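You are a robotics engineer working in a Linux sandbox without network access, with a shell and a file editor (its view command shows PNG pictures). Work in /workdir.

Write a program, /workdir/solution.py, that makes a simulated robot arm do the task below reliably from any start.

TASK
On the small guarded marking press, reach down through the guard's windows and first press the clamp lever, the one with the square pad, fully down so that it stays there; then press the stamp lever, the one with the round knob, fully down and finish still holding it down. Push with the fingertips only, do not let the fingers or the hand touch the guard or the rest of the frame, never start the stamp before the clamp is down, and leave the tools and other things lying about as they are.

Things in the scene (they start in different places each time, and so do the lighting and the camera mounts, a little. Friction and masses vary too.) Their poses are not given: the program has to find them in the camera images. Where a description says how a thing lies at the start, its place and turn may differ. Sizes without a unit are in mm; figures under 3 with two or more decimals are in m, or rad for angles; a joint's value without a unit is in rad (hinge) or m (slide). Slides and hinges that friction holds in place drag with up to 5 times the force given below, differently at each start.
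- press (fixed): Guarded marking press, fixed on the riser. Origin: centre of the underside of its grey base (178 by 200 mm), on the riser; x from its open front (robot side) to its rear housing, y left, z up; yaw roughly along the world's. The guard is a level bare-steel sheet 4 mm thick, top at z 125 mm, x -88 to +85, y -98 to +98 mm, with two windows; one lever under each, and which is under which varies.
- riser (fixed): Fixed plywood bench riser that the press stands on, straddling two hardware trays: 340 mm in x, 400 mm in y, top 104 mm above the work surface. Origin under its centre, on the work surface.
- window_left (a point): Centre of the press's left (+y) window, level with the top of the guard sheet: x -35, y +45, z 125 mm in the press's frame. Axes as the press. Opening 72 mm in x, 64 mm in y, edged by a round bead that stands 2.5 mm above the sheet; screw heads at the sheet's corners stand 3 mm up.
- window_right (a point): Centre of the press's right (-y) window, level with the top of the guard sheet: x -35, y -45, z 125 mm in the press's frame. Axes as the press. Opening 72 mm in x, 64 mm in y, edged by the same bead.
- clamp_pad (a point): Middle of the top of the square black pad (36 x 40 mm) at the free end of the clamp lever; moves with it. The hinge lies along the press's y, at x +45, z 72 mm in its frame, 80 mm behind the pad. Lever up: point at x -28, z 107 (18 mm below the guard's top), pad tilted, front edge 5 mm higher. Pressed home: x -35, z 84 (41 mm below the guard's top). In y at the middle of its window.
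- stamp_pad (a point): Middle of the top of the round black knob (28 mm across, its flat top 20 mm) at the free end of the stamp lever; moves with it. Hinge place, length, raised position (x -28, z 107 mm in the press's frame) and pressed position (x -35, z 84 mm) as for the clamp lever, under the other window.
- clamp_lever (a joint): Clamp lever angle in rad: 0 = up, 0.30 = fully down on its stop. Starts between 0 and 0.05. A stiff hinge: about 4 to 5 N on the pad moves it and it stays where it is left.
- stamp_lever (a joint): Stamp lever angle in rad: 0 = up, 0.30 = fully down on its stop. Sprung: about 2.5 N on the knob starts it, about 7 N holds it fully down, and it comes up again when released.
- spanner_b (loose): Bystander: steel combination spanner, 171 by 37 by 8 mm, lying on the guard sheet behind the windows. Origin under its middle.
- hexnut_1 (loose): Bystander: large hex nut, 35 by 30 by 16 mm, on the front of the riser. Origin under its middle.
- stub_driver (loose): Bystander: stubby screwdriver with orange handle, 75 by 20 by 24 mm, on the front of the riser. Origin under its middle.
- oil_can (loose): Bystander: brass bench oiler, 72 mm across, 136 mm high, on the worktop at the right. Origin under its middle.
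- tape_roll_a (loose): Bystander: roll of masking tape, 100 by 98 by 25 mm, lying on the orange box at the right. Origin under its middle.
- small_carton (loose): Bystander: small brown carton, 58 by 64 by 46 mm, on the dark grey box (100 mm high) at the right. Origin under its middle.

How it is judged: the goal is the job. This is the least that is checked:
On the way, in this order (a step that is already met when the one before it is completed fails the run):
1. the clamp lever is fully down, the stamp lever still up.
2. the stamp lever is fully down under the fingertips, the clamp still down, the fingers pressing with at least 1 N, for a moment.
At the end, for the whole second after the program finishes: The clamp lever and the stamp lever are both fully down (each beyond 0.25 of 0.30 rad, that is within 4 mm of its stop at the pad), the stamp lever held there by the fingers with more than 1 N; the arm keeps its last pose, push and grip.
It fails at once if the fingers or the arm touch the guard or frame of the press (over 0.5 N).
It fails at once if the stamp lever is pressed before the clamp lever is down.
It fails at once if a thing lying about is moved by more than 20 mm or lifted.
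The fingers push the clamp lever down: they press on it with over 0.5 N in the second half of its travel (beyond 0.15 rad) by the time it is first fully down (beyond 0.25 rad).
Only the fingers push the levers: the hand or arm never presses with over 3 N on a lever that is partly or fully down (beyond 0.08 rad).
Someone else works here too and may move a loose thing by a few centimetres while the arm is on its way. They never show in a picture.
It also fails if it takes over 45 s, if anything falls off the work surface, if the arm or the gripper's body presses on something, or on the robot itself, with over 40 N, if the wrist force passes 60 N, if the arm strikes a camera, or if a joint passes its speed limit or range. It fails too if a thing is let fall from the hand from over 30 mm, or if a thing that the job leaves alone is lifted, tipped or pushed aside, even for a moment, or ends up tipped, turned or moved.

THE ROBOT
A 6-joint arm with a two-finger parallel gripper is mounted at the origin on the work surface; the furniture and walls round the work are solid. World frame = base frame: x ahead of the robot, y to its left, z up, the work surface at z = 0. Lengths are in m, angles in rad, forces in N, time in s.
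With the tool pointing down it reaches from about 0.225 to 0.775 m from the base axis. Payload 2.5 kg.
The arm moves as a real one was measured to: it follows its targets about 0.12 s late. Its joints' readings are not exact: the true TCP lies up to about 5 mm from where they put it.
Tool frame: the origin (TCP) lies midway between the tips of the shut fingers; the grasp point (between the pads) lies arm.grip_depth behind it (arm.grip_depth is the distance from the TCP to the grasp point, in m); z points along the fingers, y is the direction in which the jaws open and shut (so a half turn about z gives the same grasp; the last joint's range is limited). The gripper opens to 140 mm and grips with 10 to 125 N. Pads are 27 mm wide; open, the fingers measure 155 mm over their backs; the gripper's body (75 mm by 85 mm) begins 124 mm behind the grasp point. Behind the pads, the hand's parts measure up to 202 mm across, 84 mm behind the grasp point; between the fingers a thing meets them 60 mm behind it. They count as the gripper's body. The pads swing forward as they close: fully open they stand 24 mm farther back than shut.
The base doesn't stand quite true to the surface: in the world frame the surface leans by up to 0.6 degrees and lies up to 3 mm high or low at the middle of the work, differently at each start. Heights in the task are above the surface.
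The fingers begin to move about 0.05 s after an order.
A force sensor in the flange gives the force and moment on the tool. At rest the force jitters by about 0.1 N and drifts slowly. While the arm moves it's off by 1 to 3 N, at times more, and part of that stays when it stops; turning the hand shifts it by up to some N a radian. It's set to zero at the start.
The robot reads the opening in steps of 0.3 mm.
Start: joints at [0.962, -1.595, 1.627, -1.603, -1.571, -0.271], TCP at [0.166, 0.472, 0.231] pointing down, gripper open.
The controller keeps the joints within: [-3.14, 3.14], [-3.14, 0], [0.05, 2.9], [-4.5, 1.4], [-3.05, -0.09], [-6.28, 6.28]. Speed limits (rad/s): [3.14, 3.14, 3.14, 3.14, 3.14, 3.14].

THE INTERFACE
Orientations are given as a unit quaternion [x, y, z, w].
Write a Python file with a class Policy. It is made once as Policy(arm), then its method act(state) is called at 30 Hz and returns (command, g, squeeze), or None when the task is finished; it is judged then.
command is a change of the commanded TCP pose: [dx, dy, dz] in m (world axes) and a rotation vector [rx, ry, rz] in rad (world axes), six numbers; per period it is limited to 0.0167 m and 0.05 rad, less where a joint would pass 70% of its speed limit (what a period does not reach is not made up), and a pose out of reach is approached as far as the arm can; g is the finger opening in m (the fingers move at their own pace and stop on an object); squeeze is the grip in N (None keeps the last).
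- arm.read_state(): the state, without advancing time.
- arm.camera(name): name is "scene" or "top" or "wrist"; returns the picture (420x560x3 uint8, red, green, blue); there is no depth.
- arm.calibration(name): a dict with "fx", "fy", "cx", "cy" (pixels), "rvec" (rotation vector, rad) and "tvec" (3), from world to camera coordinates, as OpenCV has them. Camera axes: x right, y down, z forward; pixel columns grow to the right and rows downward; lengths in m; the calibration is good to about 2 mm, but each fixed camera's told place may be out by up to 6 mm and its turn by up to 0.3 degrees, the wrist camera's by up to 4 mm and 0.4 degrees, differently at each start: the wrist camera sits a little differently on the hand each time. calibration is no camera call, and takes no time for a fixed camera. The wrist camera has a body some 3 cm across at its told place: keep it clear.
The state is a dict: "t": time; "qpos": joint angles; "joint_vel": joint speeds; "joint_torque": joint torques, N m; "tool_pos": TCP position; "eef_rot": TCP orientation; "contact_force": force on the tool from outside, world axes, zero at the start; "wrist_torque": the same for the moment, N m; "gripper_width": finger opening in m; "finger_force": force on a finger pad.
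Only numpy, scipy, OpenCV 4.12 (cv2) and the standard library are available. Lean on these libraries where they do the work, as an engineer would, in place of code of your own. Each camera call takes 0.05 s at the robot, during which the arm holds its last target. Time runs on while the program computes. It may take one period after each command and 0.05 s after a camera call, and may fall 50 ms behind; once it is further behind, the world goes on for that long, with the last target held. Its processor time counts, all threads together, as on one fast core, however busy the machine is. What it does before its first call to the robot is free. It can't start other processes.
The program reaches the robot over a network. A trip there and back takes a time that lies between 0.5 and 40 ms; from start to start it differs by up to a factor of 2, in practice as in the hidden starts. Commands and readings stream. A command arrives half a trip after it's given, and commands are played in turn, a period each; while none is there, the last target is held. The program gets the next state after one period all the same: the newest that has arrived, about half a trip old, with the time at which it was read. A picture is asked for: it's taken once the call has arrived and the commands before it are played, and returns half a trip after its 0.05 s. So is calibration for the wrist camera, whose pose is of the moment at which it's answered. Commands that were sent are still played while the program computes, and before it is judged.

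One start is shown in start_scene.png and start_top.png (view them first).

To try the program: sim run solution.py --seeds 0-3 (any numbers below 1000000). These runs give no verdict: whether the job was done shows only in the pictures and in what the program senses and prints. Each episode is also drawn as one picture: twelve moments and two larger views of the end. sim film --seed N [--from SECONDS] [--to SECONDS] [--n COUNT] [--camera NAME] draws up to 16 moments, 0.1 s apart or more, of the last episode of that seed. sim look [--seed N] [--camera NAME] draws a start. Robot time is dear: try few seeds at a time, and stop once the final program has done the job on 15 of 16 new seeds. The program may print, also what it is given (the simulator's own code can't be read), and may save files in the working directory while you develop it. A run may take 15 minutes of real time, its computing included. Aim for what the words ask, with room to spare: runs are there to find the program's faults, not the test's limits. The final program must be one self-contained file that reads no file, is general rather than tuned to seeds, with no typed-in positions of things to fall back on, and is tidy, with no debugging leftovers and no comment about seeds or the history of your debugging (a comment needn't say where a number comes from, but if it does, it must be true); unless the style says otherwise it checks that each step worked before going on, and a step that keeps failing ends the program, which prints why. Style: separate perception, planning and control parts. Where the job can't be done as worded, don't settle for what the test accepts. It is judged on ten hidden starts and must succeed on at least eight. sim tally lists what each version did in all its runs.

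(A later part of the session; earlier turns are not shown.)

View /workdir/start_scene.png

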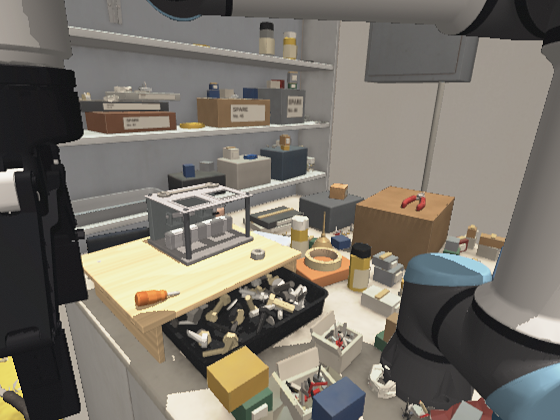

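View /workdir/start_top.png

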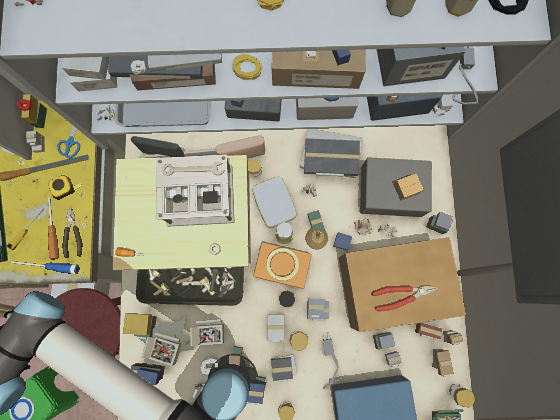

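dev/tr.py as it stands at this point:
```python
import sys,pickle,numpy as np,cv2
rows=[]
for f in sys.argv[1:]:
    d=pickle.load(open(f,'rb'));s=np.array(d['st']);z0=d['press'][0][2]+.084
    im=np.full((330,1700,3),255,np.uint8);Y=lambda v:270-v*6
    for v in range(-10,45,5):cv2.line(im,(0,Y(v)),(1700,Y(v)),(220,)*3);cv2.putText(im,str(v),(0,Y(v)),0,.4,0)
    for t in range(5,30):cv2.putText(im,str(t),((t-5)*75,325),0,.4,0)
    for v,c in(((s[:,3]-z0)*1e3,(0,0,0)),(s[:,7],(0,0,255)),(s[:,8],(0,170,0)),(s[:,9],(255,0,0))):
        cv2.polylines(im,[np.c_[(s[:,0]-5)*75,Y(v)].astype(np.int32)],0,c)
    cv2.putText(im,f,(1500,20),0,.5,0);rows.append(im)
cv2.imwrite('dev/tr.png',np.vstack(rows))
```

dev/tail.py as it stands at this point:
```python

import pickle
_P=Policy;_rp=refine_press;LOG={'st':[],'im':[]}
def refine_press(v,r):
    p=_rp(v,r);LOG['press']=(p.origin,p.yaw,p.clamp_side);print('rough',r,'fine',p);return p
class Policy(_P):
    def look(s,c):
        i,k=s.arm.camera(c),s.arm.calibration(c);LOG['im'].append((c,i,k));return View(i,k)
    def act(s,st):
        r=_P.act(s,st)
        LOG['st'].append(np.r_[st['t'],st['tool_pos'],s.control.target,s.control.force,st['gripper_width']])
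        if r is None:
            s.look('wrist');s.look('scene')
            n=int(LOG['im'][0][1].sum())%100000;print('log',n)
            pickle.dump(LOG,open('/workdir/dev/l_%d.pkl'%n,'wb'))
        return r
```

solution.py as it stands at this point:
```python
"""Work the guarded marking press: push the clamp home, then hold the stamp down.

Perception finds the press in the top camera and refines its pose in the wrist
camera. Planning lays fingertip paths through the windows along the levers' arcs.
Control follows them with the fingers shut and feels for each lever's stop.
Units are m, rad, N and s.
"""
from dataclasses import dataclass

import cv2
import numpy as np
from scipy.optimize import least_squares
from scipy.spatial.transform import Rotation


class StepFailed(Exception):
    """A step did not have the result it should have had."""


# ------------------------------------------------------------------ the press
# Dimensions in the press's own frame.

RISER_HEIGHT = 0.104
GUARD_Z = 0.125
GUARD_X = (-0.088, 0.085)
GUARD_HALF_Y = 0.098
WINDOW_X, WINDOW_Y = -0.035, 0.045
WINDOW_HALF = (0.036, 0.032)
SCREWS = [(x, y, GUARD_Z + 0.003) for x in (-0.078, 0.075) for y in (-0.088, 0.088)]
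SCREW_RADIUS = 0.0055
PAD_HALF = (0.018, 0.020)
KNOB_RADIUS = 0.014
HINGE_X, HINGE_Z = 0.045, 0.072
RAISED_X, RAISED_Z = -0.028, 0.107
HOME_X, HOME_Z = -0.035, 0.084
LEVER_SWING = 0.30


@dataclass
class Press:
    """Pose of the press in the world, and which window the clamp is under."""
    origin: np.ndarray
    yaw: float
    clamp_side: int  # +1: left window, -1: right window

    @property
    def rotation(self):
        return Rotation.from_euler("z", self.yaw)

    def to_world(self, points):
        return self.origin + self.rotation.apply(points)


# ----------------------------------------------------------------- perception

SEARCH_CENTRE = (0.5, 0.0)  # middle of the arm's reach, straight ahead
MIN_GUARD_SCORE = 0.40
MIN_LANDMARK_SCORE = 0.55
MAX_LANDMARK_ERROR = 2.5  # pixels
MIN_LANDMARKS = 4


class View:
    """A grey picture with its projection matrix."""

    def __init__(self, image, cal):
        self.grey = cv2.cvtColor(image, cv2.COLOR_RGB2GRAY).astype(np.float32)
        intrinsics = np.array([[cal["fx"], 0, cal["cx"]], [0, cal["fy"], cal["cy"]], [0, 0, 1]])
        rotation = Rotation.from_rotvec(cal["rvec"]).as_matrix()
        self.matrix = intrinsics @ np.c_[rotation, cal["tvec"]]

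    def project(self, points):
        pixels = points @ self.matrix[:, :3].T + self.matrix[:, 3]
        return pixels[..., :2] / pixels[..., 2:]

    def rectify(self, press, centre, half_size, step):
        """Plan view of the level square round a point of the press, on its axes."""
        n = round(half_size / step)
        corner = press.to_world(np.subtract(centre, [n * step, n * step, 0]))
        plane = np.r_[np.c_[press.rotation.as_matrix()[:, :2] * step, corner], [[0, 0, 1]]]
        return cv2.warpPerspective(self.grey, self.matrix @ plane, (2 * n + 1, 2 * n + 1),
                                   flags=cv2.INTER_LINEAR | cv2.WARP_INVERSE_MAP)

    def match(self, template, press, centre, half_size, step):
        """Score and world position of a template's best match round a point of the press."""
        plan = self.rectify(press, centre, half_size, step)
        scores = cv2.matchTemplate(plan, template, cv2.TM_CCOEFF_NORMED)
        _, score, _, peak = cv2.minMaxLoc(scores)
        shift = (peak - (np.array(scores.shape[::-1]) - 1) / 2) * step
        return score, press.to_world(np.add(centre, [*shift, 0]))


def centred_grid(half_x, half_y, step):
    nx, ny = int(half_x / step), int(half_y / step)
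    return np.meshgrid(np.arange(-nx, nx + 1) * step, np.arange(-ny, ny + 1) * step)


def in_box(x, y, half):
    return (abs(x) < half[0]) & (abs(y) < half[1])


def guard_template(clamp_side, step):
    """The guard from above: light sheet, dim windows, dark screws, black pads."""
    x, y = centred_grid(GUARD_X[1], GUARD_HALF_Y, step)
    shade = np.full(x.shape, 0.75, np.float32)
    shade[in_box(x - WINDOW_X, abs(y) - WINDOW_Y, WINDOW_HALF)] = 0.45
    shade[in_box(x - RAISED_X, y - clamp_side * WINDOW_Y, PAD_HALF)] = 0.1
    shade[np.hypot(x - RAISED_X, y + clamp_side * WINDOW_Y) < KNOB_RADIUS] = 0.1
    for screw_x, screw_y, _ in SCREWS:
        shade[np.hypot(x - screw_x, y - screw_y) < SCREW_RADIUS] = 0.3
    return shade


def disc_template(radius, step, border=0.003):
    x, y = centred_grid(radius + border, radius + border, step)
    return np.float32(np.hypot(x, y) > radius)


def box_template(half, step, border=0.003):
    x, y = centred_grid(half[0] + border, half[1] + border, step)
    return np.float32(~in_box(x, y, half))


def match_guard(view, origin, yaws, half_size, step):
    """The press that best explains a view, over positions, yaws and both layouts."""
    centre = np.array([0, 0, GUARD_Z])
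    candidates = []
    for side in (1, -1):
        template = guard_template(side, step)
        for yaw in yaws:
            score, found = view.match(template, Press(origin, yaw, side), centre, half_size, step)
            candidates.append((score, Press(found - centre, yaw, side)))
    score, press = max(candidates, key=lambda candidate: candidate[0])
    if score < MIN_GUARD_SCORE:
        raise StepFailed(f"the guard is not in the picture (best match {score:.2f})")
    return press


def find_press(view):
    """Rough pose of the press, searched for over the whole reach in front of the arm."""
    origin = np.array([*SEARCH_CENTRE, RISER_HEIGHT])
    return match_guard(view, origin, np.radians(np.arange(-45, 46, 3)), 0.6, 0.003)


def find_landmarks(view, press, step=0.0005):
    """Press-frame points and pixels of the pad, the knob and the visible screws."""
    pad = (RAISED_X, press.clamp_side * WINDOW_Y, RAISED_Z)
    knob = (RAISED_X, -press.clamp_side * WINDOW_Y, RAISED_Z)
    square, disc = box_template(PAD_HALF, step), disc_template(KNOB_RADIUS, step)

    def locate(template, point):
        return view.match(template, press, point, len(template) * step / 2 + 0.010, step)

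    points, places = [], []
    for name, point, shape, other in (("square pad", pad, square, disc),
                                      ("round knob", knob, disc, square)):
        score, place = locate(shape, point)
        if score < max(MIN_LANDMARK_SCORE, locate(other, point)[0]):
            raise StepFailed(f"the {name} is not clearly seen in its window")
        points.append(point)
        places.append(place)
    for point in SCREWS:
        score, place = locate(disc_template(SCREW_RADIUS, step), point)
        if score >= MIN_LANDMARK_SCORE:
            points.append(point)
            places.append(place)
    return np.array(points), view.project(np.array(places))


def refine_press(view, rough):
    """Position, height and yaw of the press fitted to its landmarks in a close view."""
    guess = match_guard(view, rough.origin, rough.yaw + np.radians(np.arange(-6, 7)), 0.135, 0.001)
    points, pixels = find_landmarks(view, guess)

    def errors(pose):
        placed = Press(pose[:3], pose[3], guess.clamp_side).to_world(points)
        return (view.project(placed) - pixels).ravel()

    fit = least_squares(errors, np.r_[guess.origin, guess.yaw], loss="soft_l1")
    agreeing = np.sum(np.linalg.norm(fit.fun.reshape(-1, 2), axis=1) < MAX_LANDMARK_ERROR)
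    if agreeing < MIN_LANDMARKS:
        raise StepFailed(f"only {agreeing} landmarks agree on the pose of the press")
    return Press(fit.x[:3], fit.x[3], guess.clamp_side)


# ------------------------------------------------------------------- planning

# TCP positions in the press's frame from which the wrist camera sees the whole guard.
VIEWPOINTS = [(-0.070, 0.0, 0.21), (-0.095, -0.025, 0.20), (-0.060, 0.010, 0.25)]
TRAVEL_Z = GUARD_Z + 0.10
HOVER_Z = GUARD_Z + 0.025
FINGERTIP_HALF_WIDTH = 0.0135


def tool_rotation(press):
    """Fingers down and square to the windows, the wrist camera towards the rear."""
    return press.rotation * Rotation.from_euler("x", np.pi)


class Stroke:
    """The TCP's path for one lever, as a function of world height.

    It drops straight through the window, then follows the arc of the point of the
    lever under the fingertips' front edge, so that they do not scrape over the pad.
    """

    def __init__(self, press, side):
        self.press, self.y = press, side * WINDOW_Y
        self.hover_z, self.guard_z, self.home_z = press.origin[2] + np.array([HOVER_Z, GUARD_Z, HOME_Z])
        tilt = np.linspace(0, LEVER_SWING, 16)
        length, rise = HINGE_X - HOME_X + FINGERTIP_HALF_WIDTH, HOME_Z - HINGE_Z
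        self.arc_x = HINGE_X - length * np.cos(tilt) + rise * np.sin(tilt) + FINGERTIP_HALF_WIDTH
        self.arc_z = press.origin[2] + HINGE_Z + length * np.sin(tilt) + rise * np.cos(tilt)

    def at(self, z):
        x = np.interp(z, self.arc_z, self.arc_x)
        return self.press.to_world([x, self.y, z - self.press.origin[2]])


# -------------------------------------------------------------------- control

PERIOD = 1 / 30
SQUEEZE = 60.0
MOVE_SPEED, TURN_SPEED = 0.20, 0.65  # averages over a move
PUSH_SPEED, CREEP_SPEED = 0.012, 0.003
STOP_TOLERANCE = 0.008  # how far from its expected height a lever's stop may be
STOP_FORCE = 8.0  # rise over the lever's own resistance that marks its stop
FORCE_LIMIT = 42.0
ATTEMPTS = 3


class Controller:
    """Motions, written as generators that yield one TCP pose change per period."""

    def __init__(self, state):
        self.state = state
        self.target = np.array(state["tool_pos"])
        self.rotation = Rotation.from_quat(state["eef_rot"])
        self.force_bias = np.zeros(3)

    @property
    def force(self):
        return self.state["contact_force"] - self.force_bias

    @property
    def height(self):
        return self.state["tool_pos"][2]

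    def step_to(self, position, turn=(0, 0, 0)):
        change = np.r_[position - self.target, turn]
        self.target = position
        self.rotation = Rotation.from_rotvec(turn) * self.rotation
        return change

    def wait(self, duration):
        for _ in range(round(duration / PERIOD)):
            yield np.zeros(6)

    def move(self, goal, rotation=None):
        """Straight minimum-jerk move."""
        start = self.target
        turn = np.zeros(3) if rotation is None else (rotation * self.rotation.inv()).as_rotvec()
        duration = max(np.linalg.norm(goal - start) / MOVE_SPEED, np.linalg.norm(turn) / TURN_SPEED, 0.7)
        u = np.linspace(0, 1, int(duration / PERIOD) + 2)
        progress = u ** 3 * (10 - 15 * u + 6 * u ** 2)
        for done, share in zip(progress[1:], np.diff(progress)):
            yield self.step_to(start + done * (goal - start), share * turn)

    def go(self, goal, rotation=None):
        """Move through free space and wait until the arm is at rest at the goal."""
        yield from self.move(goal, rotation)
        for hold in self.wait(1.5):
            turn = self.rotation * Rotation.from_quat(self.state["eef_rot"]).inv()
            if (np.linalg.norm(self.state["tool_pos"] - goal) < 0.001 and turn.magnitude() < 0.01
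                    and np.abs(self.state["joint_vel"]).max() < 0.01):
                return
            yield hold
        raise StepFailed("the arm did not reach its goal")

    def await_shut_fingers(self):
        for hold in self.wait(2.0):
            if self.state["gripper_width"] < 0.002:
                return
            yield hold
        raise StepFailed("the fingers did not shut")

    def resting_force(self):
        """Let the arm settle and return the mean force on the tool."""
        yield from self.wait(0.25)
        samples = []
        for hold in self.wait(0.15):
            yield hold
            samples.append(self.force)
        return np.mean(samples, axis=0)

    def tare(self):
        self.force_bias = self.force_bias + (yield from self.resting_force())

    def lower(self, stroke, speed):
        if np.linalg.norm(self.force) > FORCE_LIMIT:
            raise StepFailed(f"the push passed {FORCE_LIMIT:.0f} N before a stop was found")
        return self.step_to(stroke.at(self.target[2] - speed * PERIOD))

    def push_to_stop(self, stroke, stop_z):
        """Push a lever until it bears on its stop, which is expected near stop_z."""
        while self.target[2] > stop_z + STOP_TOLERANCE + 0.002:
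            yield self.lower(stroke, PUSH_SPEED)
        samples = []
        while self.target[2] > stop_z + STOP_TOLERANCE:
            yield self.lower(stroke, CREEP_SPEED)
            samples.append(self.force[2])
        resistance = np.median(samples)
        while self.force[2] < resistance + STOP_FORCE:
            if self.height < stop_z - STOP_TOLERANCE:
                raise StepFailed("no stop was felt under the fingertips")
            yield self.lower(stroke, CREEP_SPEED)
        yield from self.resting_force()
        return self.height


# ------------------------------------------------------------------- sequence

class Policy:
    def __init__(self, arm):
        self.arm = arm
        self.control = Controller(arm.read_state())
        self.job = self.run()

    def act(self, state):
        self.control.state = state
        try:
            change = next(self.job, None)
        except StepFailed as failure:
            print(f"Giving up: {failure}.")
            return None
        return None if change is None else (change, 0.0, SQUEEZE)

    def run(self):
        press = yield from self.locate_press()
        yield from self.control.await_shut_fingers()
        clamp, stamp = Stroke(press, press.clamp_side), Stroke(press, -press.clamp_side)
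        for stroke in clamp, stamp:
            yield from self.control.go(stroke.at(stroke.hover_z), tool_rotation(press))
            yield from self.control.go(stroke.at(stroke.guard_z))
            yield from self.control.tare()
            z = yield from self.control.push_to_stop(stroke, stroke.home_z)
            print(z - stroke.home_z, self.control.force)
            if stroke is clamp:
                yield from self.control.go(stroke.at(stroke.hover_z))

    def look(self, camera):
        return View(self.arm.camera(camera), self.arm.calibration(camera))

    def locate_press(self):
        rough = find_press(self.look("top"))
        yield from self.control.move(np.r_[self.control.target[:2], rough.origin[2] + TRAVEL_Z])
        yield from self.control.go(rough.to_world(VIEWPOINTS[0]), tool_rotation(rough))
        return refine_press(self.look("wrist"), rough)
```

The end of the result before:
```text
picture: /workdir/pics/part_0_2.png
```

```bash
cd /workdir; python3 - <<'E'
s=open('solution.py').read()
a=s.index("    def lower(self");
s=s[:a]+'''    def lower(self, stroke, feel, speed):
        """One period's advance along a stroke, noting where the lever is first met."""
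        if np.linalg.norm(self.force) > FORCE_LIMIT:
            raise StepFailed(f"the push passed {FORCE_LIMIT:.0f} N before a stop was found")
        if self.force[2] > TOUCH_FORCE:
            feel.touch_z = max(feel.touch_z, self.height)
        return self.step_to(stroke.at(self.target[2] - speed * PERIOD))

    def push_to_stop(self, stroke, feel, stop_z, tolerance):
        """Enter a window and push its lever onto the stop, expected at stop_z +- tolerance."""
        yield from self.go(stroke.at(stroke.guard_z))
        yield from self.tare()
        while self.target[2] > stop_z + tolerance + 0.002:
            yield self.lower(stroke, feel, PUSH_SPEED)
        samples = []
        while self.target[2] > stop_z + tolerance:
            yield self.lower(stroke, feel, CREEP_SPEED)
            samples.append(self.force[2])
        feel.resistance = max(feel.resistance, np.median(samples))

        # The force reading is poor in motion, so a stop counts only if it is also felt at rest.
        held = 0.0
        while held < feel.resistance + 0.75 * STOP_FORCE:
            if self.height < stop_z - tolerance:
                raise StepFailed("no stop was felt under the fingertips")
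            yield self.lower(stroke, feel, CREEP_SPEED)
            if self.force[2] > feel.resistance + STOP_FORCE:
                held = (yield from self.resting_force())[2]
        feel.stop_z = self.height
        if feel.travel < MIN_TRAVEL:
            raise StepFailed(f"the lever stopped after only {1000 * feel.travel:.0f} mm")


# ------------------------------------------------------------------- sequence

ATTEMPTS = 3
DEADLINE = 43.0
SEEN_TOLERANCE = 0.009  # of a stop's height as judged by the camera
FELT_TOLERANCE = 0.004  # of a stop's height as judged from the other lever's stop
RELEASE_LIFT = 0.003
SPRING_BACK_FORCE = 3.5


class Policy:
    def __init__(self, arm):
        self.arm = arm
        self.control = Controller(arm.read_state())
        self.job = self.run()

    def act(self, state):
        self.control.state = state
        try:
            if state["t"] > DEADLINE:
                raise StepFailed("out of time")
            change = next(self.job, None)
        except StepFailed as failure:
            print(f"Giving up: {failure}.")
            return None
        return None if change is None else (change, 0.0, SQUEEZE)

    def run(self):
        rough = yield from self.retry("finding the press", self.survey)
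        yield from self.control.move(np.r_[self.control.target[:2], rough.origin[2] + TRAVEL_Z])
        press = yield from self.retry("measuring the press", self.inspect, rough, cycle(VIEWPOINTS))
        clamp, stamp = Stroke(press, press.clamp_side), Stroke(press, -press.clamp_side)
        stop_z = yield from self.retry("pressing the clamp", self.press_clamp, clamp, LeverFeel())
        yield from self.control.go(clamp.at(clamp.hover_z))
        yield from self.retry("pressing the stamp", self.press_stamp, stamp, LeverFeel(), stop_z)

    @staticmethod
    def retry(name, step, *args):
        for attempt in range(1, ATTEMPTS + 1):
            try:
                return (yield from step(*args))
            except StepFailed as failure:
                print(f"Attempt {attempt} at {name} failed: {failure}.")
        raise StepFailed(f"{name} failed {ATTEMPTS} times")

    def look(self, camera):
        return View(self.arm.camera(camera), self.arm.calibration(camera))

    def survey(self):
        yield from self.control.wait(0.1)
        return find_press(self.look("top"))

    def inspect(self, rough, viewpoints):
        yield from self.control.go(rough.to_world(next(viewpoints)), tool_rotation(rough))
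        yield from self.control.await_shut_fingers()
        return refine_press(self.look("wrist"), rough)

    def press_clamp(self, stroke, feel):
        """Push the clamp home, check that it stays there and return its stop's height."""
        control = self.control
        yield from control.go(stroke.at(stroke.hover_z), tool_rotation(stroke.press))
        yield from control.push_to_stop(stroke, feel, stroke.home_z, SEEN_TOLERANCE)
        yield from control.move(stroke.at(feel.stop_z + RELEASE_LIFT))
        if (yield from control.resting_force())[2] > SPRING_BACK_FORCE:
            raise StepFailed("the lever followed the fingertips back up")
        print(f"Clamp pushed {1000 * feel.travel:.0f} mm to its stop against "
              f"{feel.resistance:.0f} N, and it stays down.")
        return feel.stop_z

    def press_stamp(self, stroke, feel, stop_z):
        """Push the stamp home and leave the fingertips bearing on it."""
        control = self.control
        yield from control.go(stroke.at(stroke.hover_z))
        yield from control.push_to_stop(stroke, feel, stop_z, FELT_TOLERANCE)
        print(f"Stamp pushed {1000 * feel.travel:.0f} mm to its stop and held with {control.force[2]:.0f} N.")
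'''
s=s.replace('''STOP_TOLERANCE = 0.008  # how far from its expected height a lever's stop may be
''','TOUCH_FORCE = 2.0\n').replace('''FORCE_LIMIT = 42.0
ATTEMPTS = 3
''','''FORCE_LIMIT = 48.0
MIN_TRAVEL = 0.017  # a lever that stops sooner is not home


@dataclass
class LeverFeel:
    """What the fingertips have learnt about a lever, kept from one attempt to the next."""
    touch_z: float = -np.inf
    stop_z: float = np.inf
    resistance: float = 0.0

    @property
    def travel(self):
        return self.touch_z - self.stop_z
''').replace("import dataclass\n","import dataclass\nfrom itertools import cycle\n").replace("GUARD_X = (-0.088, 0.085)","GUARD_REAR_X = 0.085").replace("GUARD_X[1]","GUARD_REAR_X")
open('solution.py','w').write(s)
E
sed -i "s/print('rough',r,'fine',p)/print(p.origin.round(4),round(p.yaw,3),p.clamp_side,r.clamp_side,((p.origin-r.origin)*1e3).round(1))/" dev/tail.py
rm dev/l_*; cat solution.py dev/tail.py > dev/log.py; sim run dev/log.py --seeds 10-14; python3 dev/tr.py $(ls -tr dev/l_*)
```

View /workdir/dev/tr.png

```text
seed 10: ran (22.5 s, 0.29 s of it while the program computed)
  peaks (forces smoothed over 0.04 s; joint_speed as a share of its limit): {'wrist_N': 20.77, 'joint_speed': 0.28}
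  printed:
    [0.5385 0.0905 0.103 ] -0.13 -1 -1 [-0.2 -0.5 -1. ]
    Clamp pushed 24 mm to its stop against 10 N, and it stays down.
    Stamp pushed 26 mm to its stop and held with 15 N.
    log 167
seed 11: ran (22.91 s, 0.33 s of it while the program computed)
  peaks (forces smoothed over 0.04 s; joint_speed as a share of its limit): {'wrist_N': 22.23, 'joint_speed': 0.27}
  printed:
    [0.5491 0.1402 0.0985] 0.022 1 -1 [ 7.1 -3.8 -5.5]
    Clamp pushed 27 mm to its stop against 10 N, and it stays down.
    Stamp pushed 26 mm to its stop and held with 16 N.
    log 89891
seed 12: ran (24.32 s, 0.34 s of it while the program computed)
  peaks (forces smoothed over 0.04 s; joint_speed as a share of its limit): {'wrist_N': 23.83, 'joint_speed': 0.24}
  printed:
    [0.562  0.2173 0.1058] 0.019 -1 -1 [ 5.  -4.7  1.8]
    Clamp pushed 25 mm to its stop against 11 N, and it stays down.
    Stamp pushed 25 mm to its stop and held with 16 N.
    log 48965
seed 13: ran (24.38 s, 0.3 s of it while the program computed)
  peaks (forces smoothed over 0.04 s; joint_speed as a share of its limit): {'wrist_N': 24.04, 'joint_speed': 0.21}
  printed:
    [0.5276 0.1478 0.106 ] -0.388 -1 -1 [-1.7 -6.6  2. ]
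    Clamp pushed 25 mm to its stop against 11 N, and it stays down.
    Stamp pushed 25 mm to its stop and held with 16 N.
    log 54855
seed 14: ran (24.59 s, 0.36 s of it while the program computed)
  peaks (forces smoothed over 0.04 s; joint_speed as a share of its limit): {'wrist_N': 20.96, 'joint_speed': 0.3}
  printed:
    Attempt 1 at measuring the press failed: the square pad is not clearly seen in its window.
    [0.4961 0.1127 0.1028] 0.257 1 1 [ 4.  -9.4 -1.2]
    Clamp pushed 24 mm to its stop against 9 N, and it stays down.
    Stamp pushed 26 mm to its stop and held with 16 N.
    log 40580
seed 10 drawn, picture: /workdir/pics/film_11_10.png
seed 11 drawn, picture: /workdir/pics/film_11_11.png
seed 12 drawn, picture: /workdir/pics/film_11_12.png
seed 13 drawn, picture: /workdir/pics/film_11_13.png
seed 14 drawn, picture: /workdir/pics/film_11_14.png
5 run
```

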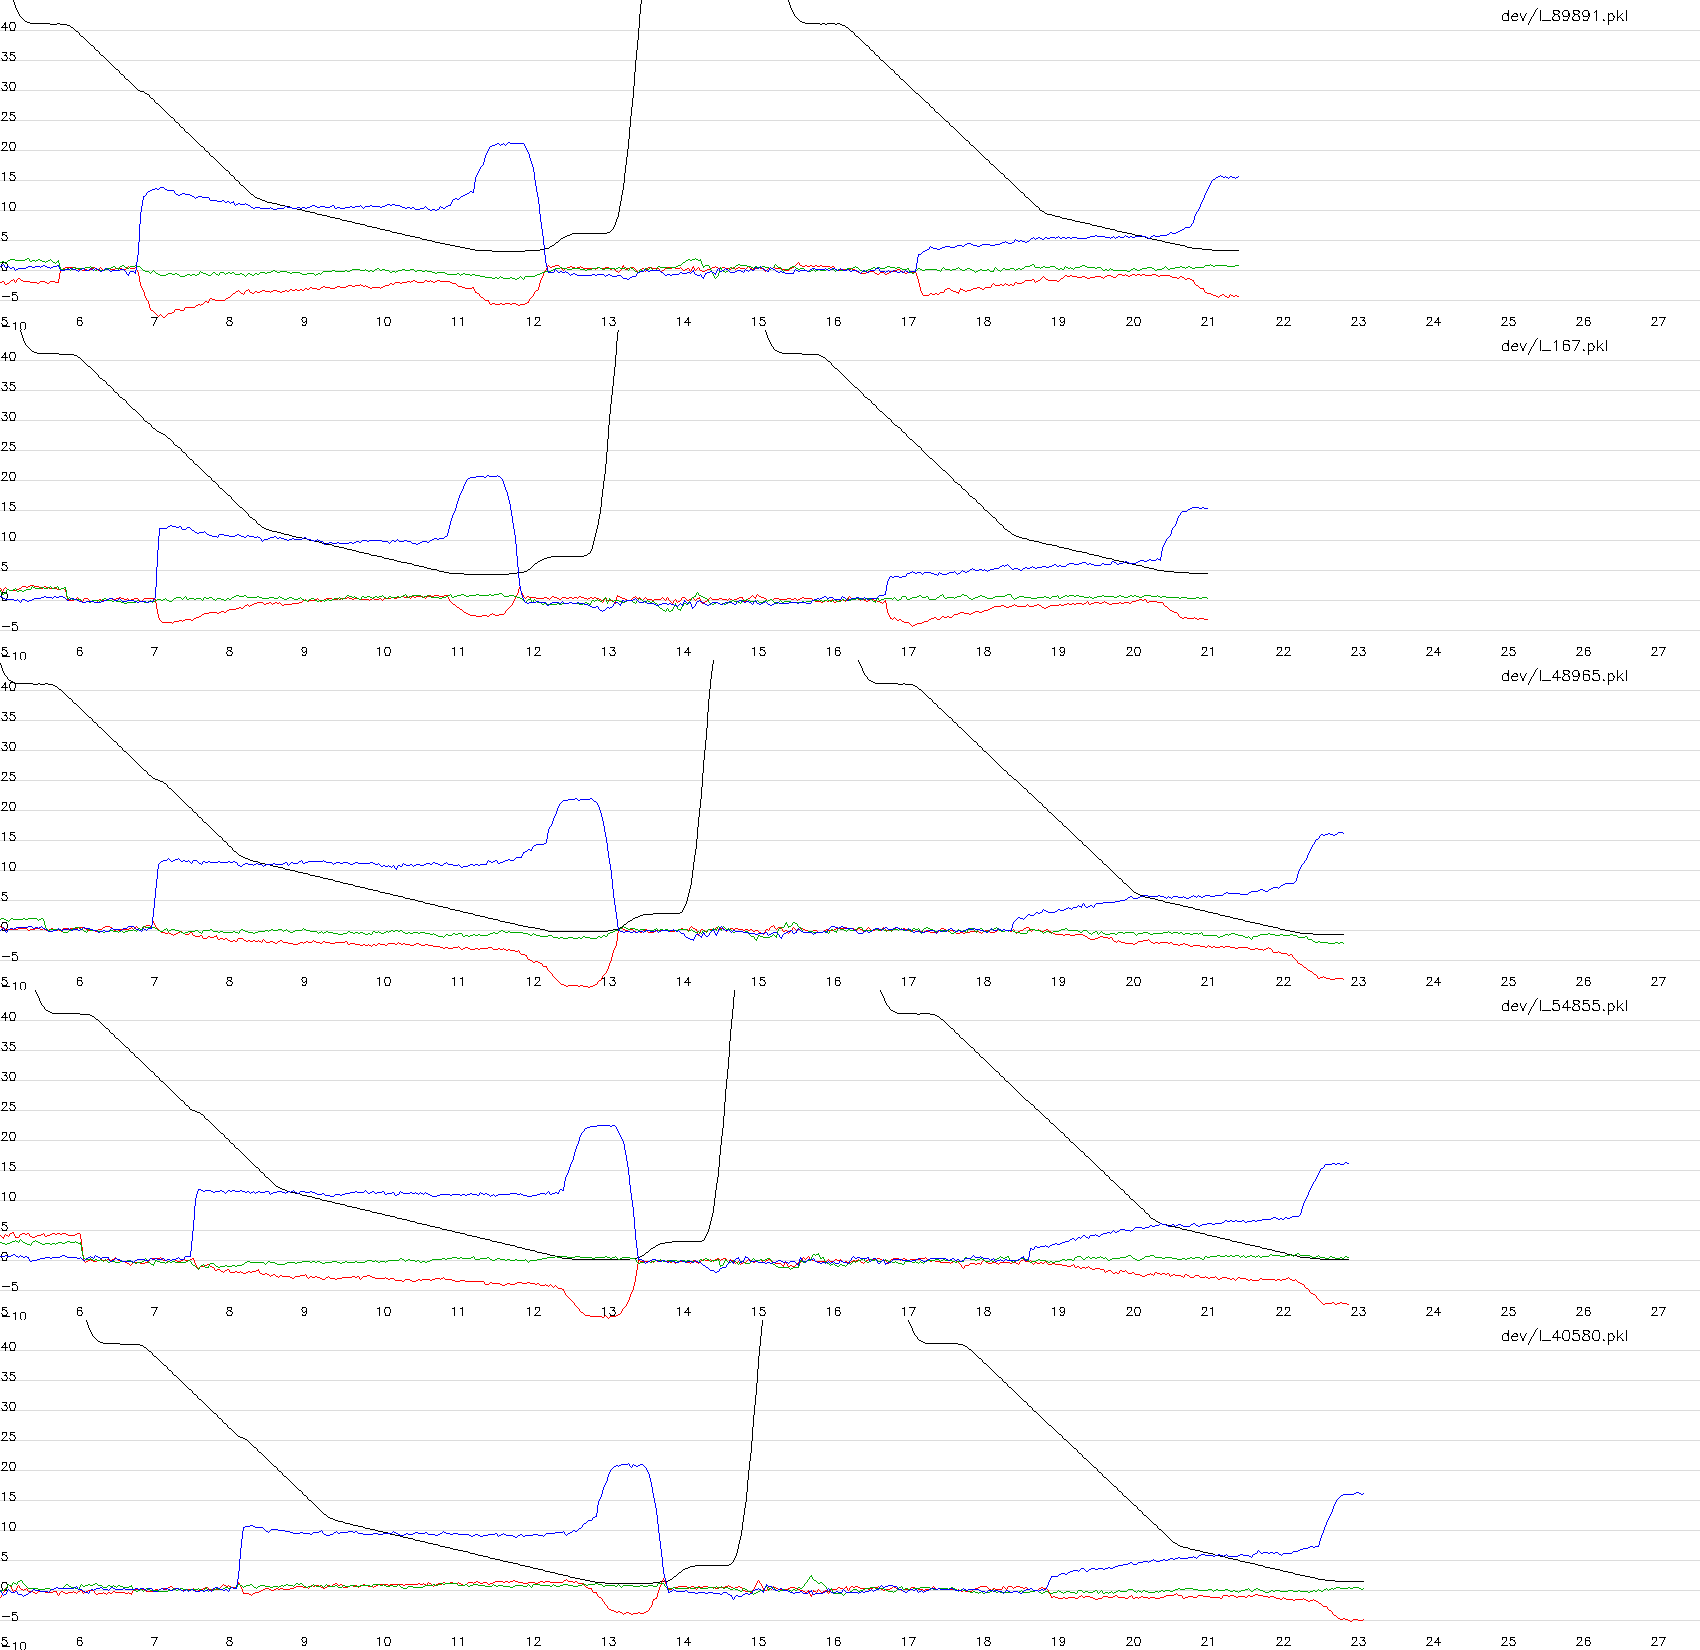

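```bash
cd /workdir; cat > dev/t3.py <<'E'
import sys;sys.path.insert(0,'.')
from solution import *
import glob,pickle
np.set_printoptions(precision=2,suppress=True,linewidth=200)
D=[]
for f in sorted(glob.glob('dev/q_*')):
    d=pickle.load(open(f,'rb'));D.append((f,d['top'][:2],[d['w0'][:2]]))
for f in sorted(glob.glob('dev/l_*')):
    d=pickle.load(open(f,'rb'))['im'];D.append((f,d[0][1:],[i[1:] for i in d[1:-2]]))
ims=[]
for f,t,ws in D:
    tv=View(*t);r=find_press(tv);c=[0,0,GUARD_Z]
    ts=tv.match(guard_template(r.clamp_side,.003),r,c,.11,.003)[0]
    u=tv.project(r.to_world(c)).astype(int);tv.grey[u[1]-25:u[1]+25,u[0]-25:u[0]+25]=tv.grey.mean()
    fs=max(tv.match(guard_template(s,.003),Press(np.array([.5,0,.104]),y,s),c,.6,.003)[0] for s in(1,-1) for y in np.radians(np.arange(-45,46,3)))
    for w in ws:
        v=View(*w);g=match_guard(v, r.origin, r.yaw + np.radians(np.arange(-6, 7)), 0.135, 0.001)
        gs=[v.match(guard_template(s*g.clamp_side,.001),g,c,.135,.001)[0] for s in(1,-1)]
        st=.0005;sq,di=box_template(PAD_HALF,st),disc_template(KNOB_RADIUS,st)
        L=lambda t,p:v.match(t,g,p,len(t)*st/2+.01,st)[0]
        sc=[L(t,(RAISED_X,s*g.clamp_side*WINDOW_Y,RAISED_Z)) for s,t in((1,sq),(1,di),(-1,di),(-1,sq))]
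        try:p=refine_press(v,r);o=(p.origin-g.origin)*1e3,p.origin*1e3
        except StepFailed as e:o=(e,)
        print(f[4:-4],'top',np.array([ts,fs]),r.clamp_side==g.clamp_side,'guard',np.array(gs),'pads',np.array(sc),np.array([L(disc_template(SCREW_RADIUS,st),p) for p in SCREWS]),*o)
        i=cv2.resize(w[0][10:270,170:450],None,fx=1.5,fy=1.5);cv2.putText(i,f,(0,15),0,.5,(255,0,0));ims.append(i)
while len(ims)%4:ims.append(ims[0]*0)
cv2.imwrite('dev/w.png',np.vstack([np.hstack(ims[i:i+4]) for i in range(0,len(ims),4)])[...,::-1])
E
python3 dev/t3.py
```

View /workdir/dev/w.png

```text
q_19875 top [0.86 0.59] True guard [0.8  0.74] pads [0.79 0.53 0.89 0.4 ] [0.93 0.92 0.95 0.94] [-1.01 -0.76 -1.09] [516.48 141.68 102.91]
q_7316 top [0.63 0.59] True guard [0.73 0.67] pads [0.85 0.51 0.82 0.54] [0.69 0.92 0.93 0.92] [-2.46 -0.73  0.29] [531.51 189.8  104.29]
q_91302 top [0.78 0.59] True guard [0.8  0.74] pads [0.9  0.53 0.86 0.51] [0.94 0.93 0.95 0.93] [-0.54 -1.04  4.31] [505.34 127.88 108.31]
l_167 top [0.64 0.61] True guard [0.69 0.67] pads [0.86 0.53 0.89 0.43] [0.93 0.94 0.94 0.95] [-0.2  -0.52 -0.97] [538.53  90.54 103.03]
l_40580 top [0.73 0.6 ] True guard [0.42 0.4 ] pads [0.36 0.45 0.74 0.51] [0.52 0.29 0.94 0.52] the square pad is not clearly seen in its window
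l_40580 top [0.73 0.6 ] True guard [0.54 0.5 ] pads [0.95 0.55 0.81 0.49] [0.6  0.91 0.95 0.95] [ 2.03 -1.62 -1.21] [496.09 112.75 102.79]
l_48965 top [0.74 0.58] True guard [0.72 0.7 ] pads [0.84 0.53 0.84 0.51] [0.94 0.76 0.95 0.96] [-0.11 -0.77  1.78] [561.95 217.31 105.78]
l_54855 top [0.78 0.59] True guard [0.75 0.73] pads [0.76 0.54 0.88 0.51] [0.94 0.88 0.94 0.95] [-0.03  0.25  2.05] [527.62 147.8  106.05]
l_89891 top [0.72 0.6 ] False guard [0.82 0.79] pads [0.9  0.53 0.93 0.47] [0.93 0.93 0.93 0.93] [-1.92 -0.99 -5.49] [549.13 140.17  98.51]
```

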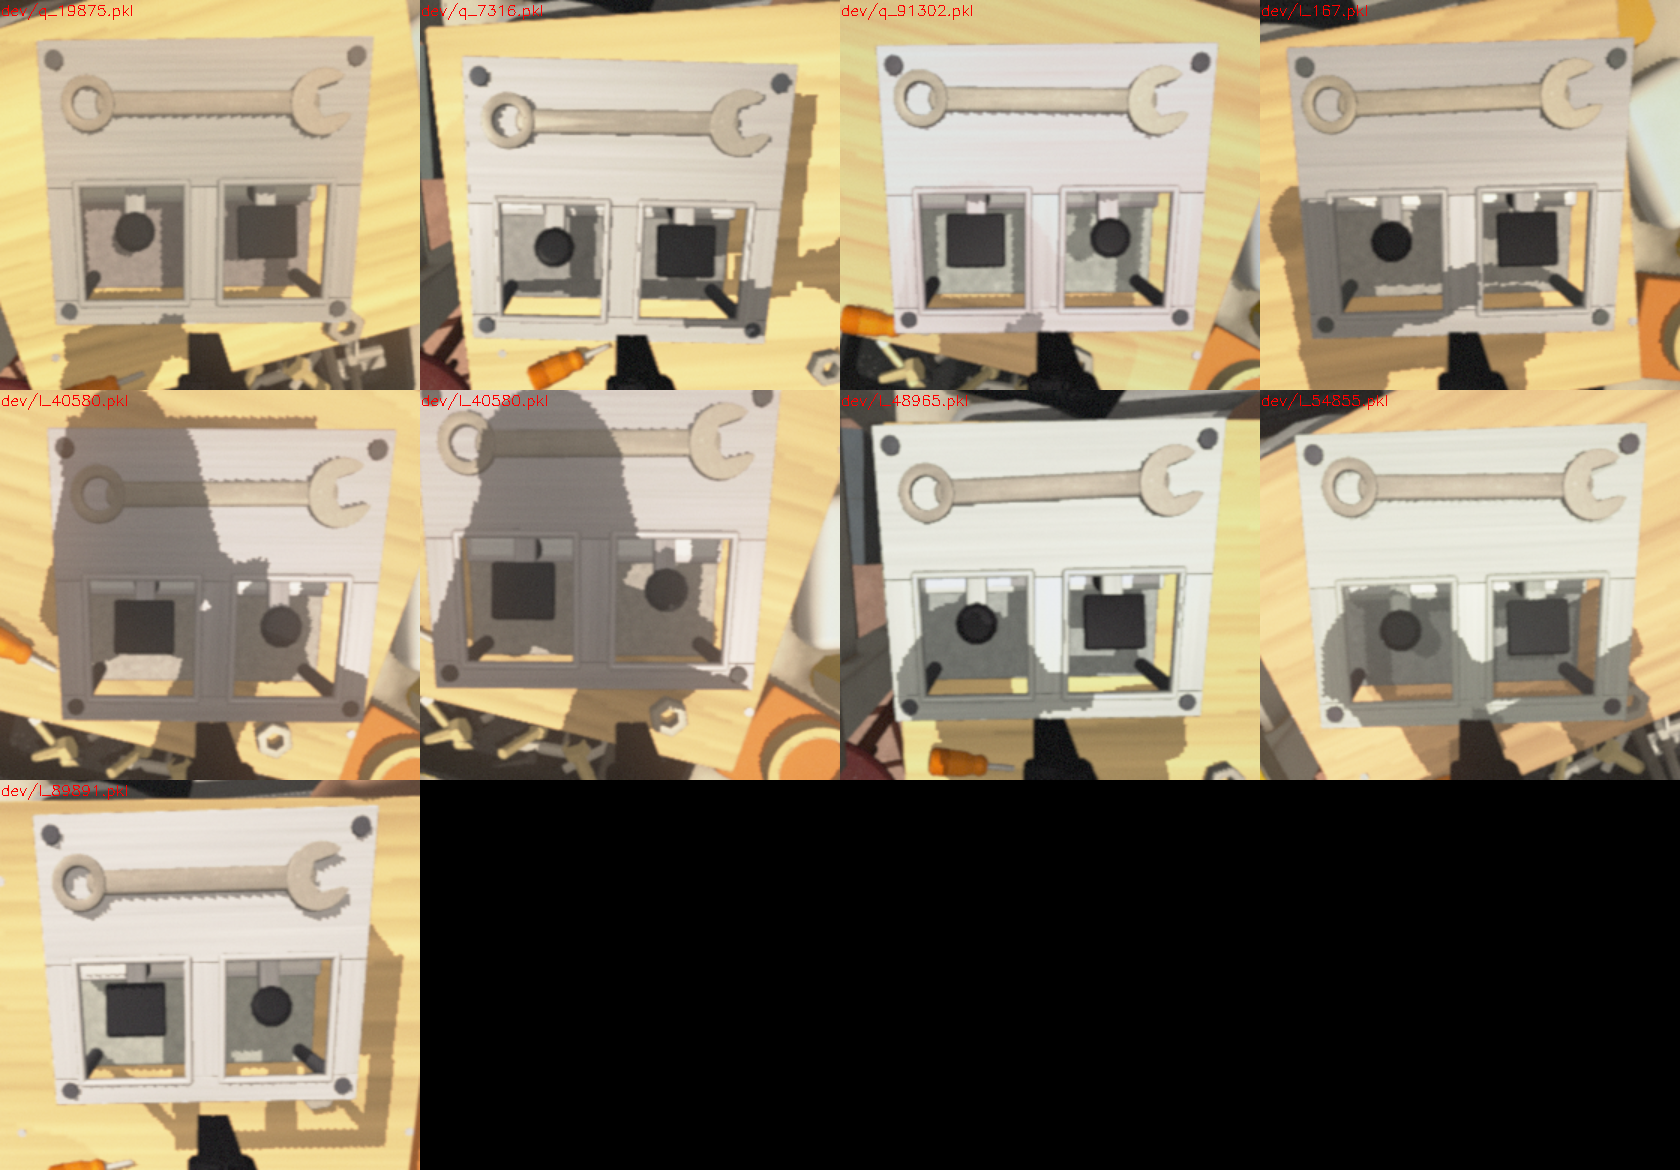

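```bash
cd /workdir; python3 - <<'E'
s=open('solution.py').read()
a=s.index("    def match(self");b=s.index("# ------------------------------------------------------------------- planning")
s=s[:a]+'''    def score_map(self, press, landmark, reach, step):
        """How well a landmark matches, for every shift of the press by up to reach."""
        template = landmark_template(landmark.shape, step)
        plan = self.rectify(press, landmark.point, round(reach / step) + len(template) // 2, step)
        return cv2.matchTemplate(plan, template, cv2.TM_CCOEFF_NORMED)


def landmarks(clamp_side):
    """The dark marks of the press seen from above: pad, knob, then the screws."""
    return [Landmark("pad", (RAISED_X, clamp_side * WINDOW_Y, RAISED_Z)),
            Landmark("knob", (RAISED_X, -clamp_side * WINDOW_Y, RAISED_Z)),
            *(Landmark("screw", point) for point in SCREWS)]


@cache
def landmark_template(shape, step):
    """A dark shape in a thin light border, small enough that shadows rarely cross it."""
    radius = {"pad": max(PAD_HALF), "knob": KNOB_RADIUS, "screw": SCREW_RADIUS}[shape]
    n = round((radius + TEMPLATE_BORDER) / step)
    y, x = np.mgrid[-n:n + 1, -n:n + 1] * step
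    if shape == "pad":
        outside = np.maximum(abs(x) - PAD_HALF[0], abs(y) - PAD_HALF[1])
    else:
        outside = np.hypot(x, y) - radius
    return np.float32(np.clip(0.5 + outside / (2 * step), 0, 1))


def peak(scores, step):
    """Highest score of a map and the press-frame shift at which it lies."""
    _, score, _, (column, row) = cv2.minMaxLoc(scores)
    middle = len(scores) // 2
    return score, np.array([column - middle, row - middle, 0]) * step


def search(view, origin, yaws, reach, step):
    """Score and pose of the press whose landmarks match best, over both layouts."""
    candidates = []
    for yaw, side in product(yaws, (1, -1)):
        press = Press(origin, yaw, side)
        maps = [view.score_map(press, landmark, reach, step) for landmark in landmarks(side)]
        score, shift = peak(sum(maps) / len(maps), step)
        candidates.append((score, Press(press.to_world(shift), yaw, side)))
    return max(candidates, key=lambda candidate: candidate[0])


def find_press(view):
    """Rough pose of the press, searched for over the bench in front of the arm."""
    origin = np.array([*SEARCH_CENTRE, RISER_HEIGHT])
    score, press = search(view, origin, np.radians(np.arange(-40, 41, 2)), SEARCH_REACH, 0.002)
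    if score < MIN_PRESS_SCORE:
        raise StepFailed(f"the press is not in the picture (best match {score:.2f})")
    return press


def find_landmarks(view, press, reach=0.005, step=0.0005):
    """Press-frame points and pixels of the pad, the knob and the visible screws."""
    def locate(landmark):
        score, shift = peak(view.score_map(press, landmark, reach, step), step)
        return score, press.to_world(landmark.point + shift)

    points, places = [], []
    for landmark in landmarks(press.clamp_side):
        score, place = locate(landmark)
        if landmark.shape != "screw":
            rival = Landmark("knob" if landmark.shape == "pad" else "pad", landmark.point)
            if score < max(MIN_LANDMARK_SCORE, locate(rival)[0]):
                raise StepFailed(f"the {landmark.shape} is not clearly seen in its window")
        if score >= MIN_LANDMARK_SCORE:
            points.append(landmark.point)
            places.append(place)
    return np.array(points), view.project(np.array(places))


def refine_press(view, rough):
    """Position, height, yaw and layout of the press, from its landmarks in a close view."""
    _, guess = search(view, rough.origin, rough.yaw + np.radians(np.arange(-6, 7)), 0.04, 0.001)
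'''+s[s.index("    points, pixels = find_landmarks"):b]+s[b:]
s=s.replace('''    def rectify(self, press, centre, half_size, step):
        """Plan view of the level square round a point of the press, on its axes."""
        n = round(half_size / step)
''','''    def rectify(self, press, centre, n, step):
        """Plan view on the press's axes, reaching n steps each way from a point of it."""
''').replace("MIN_GUARD_SCORE = 0.40\n","SEARCH_REACH = 0.38\nTEMPLATE_BORDER = 0.003\nMIN_PRESS_SCORE = 0.45\n")
s=s.replace("MIN_LANDMARKS = 4\n",'MIN_LANDMARKS = 4\n\nLandmark = namedtuple("Landmark", "shape point")\n')
s=s.replace("from dataclasses import dataclass\nfrom itertools import cycle","from collections import namedtuple\nfrom dataclasses import dataclass\nfrom functools import cache\nfrom itertools import cycle, product")
s=s.replace("GUARD_REAR_X = 0.085\nGUARD_HALF_Y = 0.098\nWINDOW_X, WINDOW_Y = -0.035, 0.045\nWINDOW_HALF = (0.036, 0.032)\n","WINDOW_Y = 0.045\n")
s=s.replace('''"""A grey picture with its projection matrix."""''','''"""A picture with its projection matrix; log grey gives equal contrast in light and shade."""''').replace("cv2.cvtColor(image, cv2.COLOR_RGB2GRAY).astype(np.float32)","np.log(np.float32(cv2.cvtColor(image, cv2.COLOR_RGB2GRAY)) + 10)")
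open('solution.py','w').write(s)
E
for s in $(seq 20 31); do sim look --seed $s --camera top >/dev/null; done
cat > dev/t3.py <<'E'
import sys;sys.path.insert(0,'.')
from solution import *
import glob,pickle,time
np.set_printoptions(precision=2,suppress=True,linewidth=200)
D=[]
for f in sorted(glob.glob('dev/q_*')):
    d=pickle.load(open(f,'rb'));D.append((f,d['top'][:2],[d['w0'][:2]]))
for f in sorted(glob.glob('dev/l_*')):
    d=pickle.load(open(f,'rb'))['im'];D.append((f,d[0][1:],[i[1:] for i in d[1:-2]]))
if len(sys.argv)>1:
  for f in sorted(glob.glob('pics/look_*'))+['start_top.png']:D.append((f,(cv2.imread(f)[...,::-1].copy(),D[0][1][1]),[]))
o0=np.array([.5,0,.104]);Y=np.radians(np.arange(-40,41,2))
for f,t,ws in D:
    tv=View(*t);t0=time.process_time();ts,r=search(tv,o0,Y,.38,.002);t0=time.process_time()-t0
    u=tv.project(r.to_world([0,0,.125])).astype(int);tv.grey[u[1]-40:u[1]+40,u[0]-40:u[0]+40]=5+np.random.randn(80,80)*.01
    fs=search(tv,o0,Y,.38,.002)[0]
    if not ws:print(f,np.array([ts,fs,t0]),r.origin,round(r.yaw,2))
    for w in ws:
        v=View(*w);gs,g=search(v, r.origin, r.yaw + np.radians(np.arange(-6, 7)), 0.04, 0.001)
        L=lambda l:v.score_map(g,l,.005,.0005).max()
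        try:p=refine_press(v,r);o=(p.origin-g.origin)*1e3,p.origin*1e3
        except StepFailed as e:o=(e,)
        print(f[4:-4],'top',np.array([ts,fs]),r.clamp_side==g.clamp_side,round(gs,2),np.array([L(l) for l in landmarks(g.clamp_side)]),np.array([L(l) for l in landmarks(-g.clamp_side)[:2]]),*o)
E
python3 dev/t3.py 1
```

```text
q_19875 top [0.72 0.53] True 0.88 [0.86 0.92 0.96 0.96 0.98 0.98] [0.41 0.47] [-0.41 -0.4  -1.09] [516.48 141.74 102.91]
q_7316 top [0.74 0.53] True 0.87 [0.9  0.87 0.79 0.96 0.96 0.96] [0.54 0.52] [ 0.46  0.34 -0.24] [531.74 189.62 103.76]
q_91302 top [0.78 0.49] True 0.82 [0.94 0.91 0.97 0.97 0.98 0.97] [0.52 0.5 ] [0.2  0.74 4.36] [505.3  128.07 108.36]
l_167 top [0.88 0.5 ] True 0.9 [0.91 0.93 0.97 0.97 0.98 0.98] [0.47 0.55] [-0.56 -0.03 -1.09] [538.42  90.42 102.91]
l_40580 top [0.84 0.46] True 0.84 [0.9  0.89 0.94 0.95 0.98 0.74] [0.54 0.55] [ 0.02  0.13 -1.93] [496.86 112.75 102.07]
l_40580 top [0.84 0.46] True 0.83 [0.95 0.88 0.64 0.96 0.98 0.99] [0.48 0.52] [ 0.51 -0.36 -1.15] [496.12 112.96 102.85]
l_48965 top [0.76 0.52] True 0.91 [0.9  0.91 0.97 0.87 0.98 0.98] [0.52 0.52] [-0.13  0.23  1.78] [561.95 217.3  105.78]
l_54855 top [0.81 0.49] True 0.89 [0.85 0.93 0.97 0.92 0.97 0.98] [0.56 0.47] [0.41 0.14 2.09] [527.66 147.67 106.09]
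l_89891 top [0.73 0.53] True 0.76 [0.93 0.94 0.96 0.96 0.97 0.96] [0.48 0.51] [-0.94  0.03 -5.49] [549.1  140.2   98.51]
pics/look_1.png [0.72 0.53 1.46] [0.51 0.15 0.1 ] -0.24
pics/look_10.png [0.57 0.51 1.59] [0.49 0.14 0.1 ] 0.14
pics/look_11.png [0.68 0.46 1.54] [0.51 0.04 0.1 ] -0.07
pics/look_12.png [0.6  0.49 1.52] [0.51 0.16 0.1 ] -0.03
pics/look_13.png [0.49 0.47 1.51] [ 0.75 -0.38  0.1 ] 0.0
pics/look_14.png [0.51 0.46 1.51] [ 0.77 -0.2   0.1 ] -0.03
pics/look_15.png [0.65 0.5  1.43] [0.5  0.15 0.1 ] -0.56
pics/look_16.png [0.5  0.45 1.47] [0.5  0.07 0.1 ] 0.07
pics/look_17.png [0.47 0.47 1.44] [0.68 0.33 0.1 ] 0.14
pics/look_18.png [0.5  0.49 1.49] [0.5  0.13 0.1 ] -0.03
pics/look_2.png [0.49 0.49 1.51] [ 0.41 -0.13  0.1 ] -0.1
pics/look_3.png [0.5  0.46 1.46] [ 0.77 -0.21  0.1 ] 0.0
pics/look_4.png [0.65 0.5  1.52] [0.47 0.11 0.1 ] 0.14
pics/look_5.png [0.48 0.46 1.48] [ 0.75 -0.38  0.1 ] 0.0
pics/look_6.png [0.48 0.46 1.5 ] [ 0.76 -0.39  0.1 ] -0.03
pics/look_7.png [0.68 0.48 1.51] [0.52 0.19 0.1 ] -0.24
pics/look_8.png [0.47 0.46 1.45] [0.66 0.16 0.1 ] -0.35
pics/look_9.png [0.49 0.48 1.55] [0.39 0.28 0.1 ] -0.1
start_top.png [0.72 0.47 1.45] [0.54 0.1  0.1 ] 0.03
```

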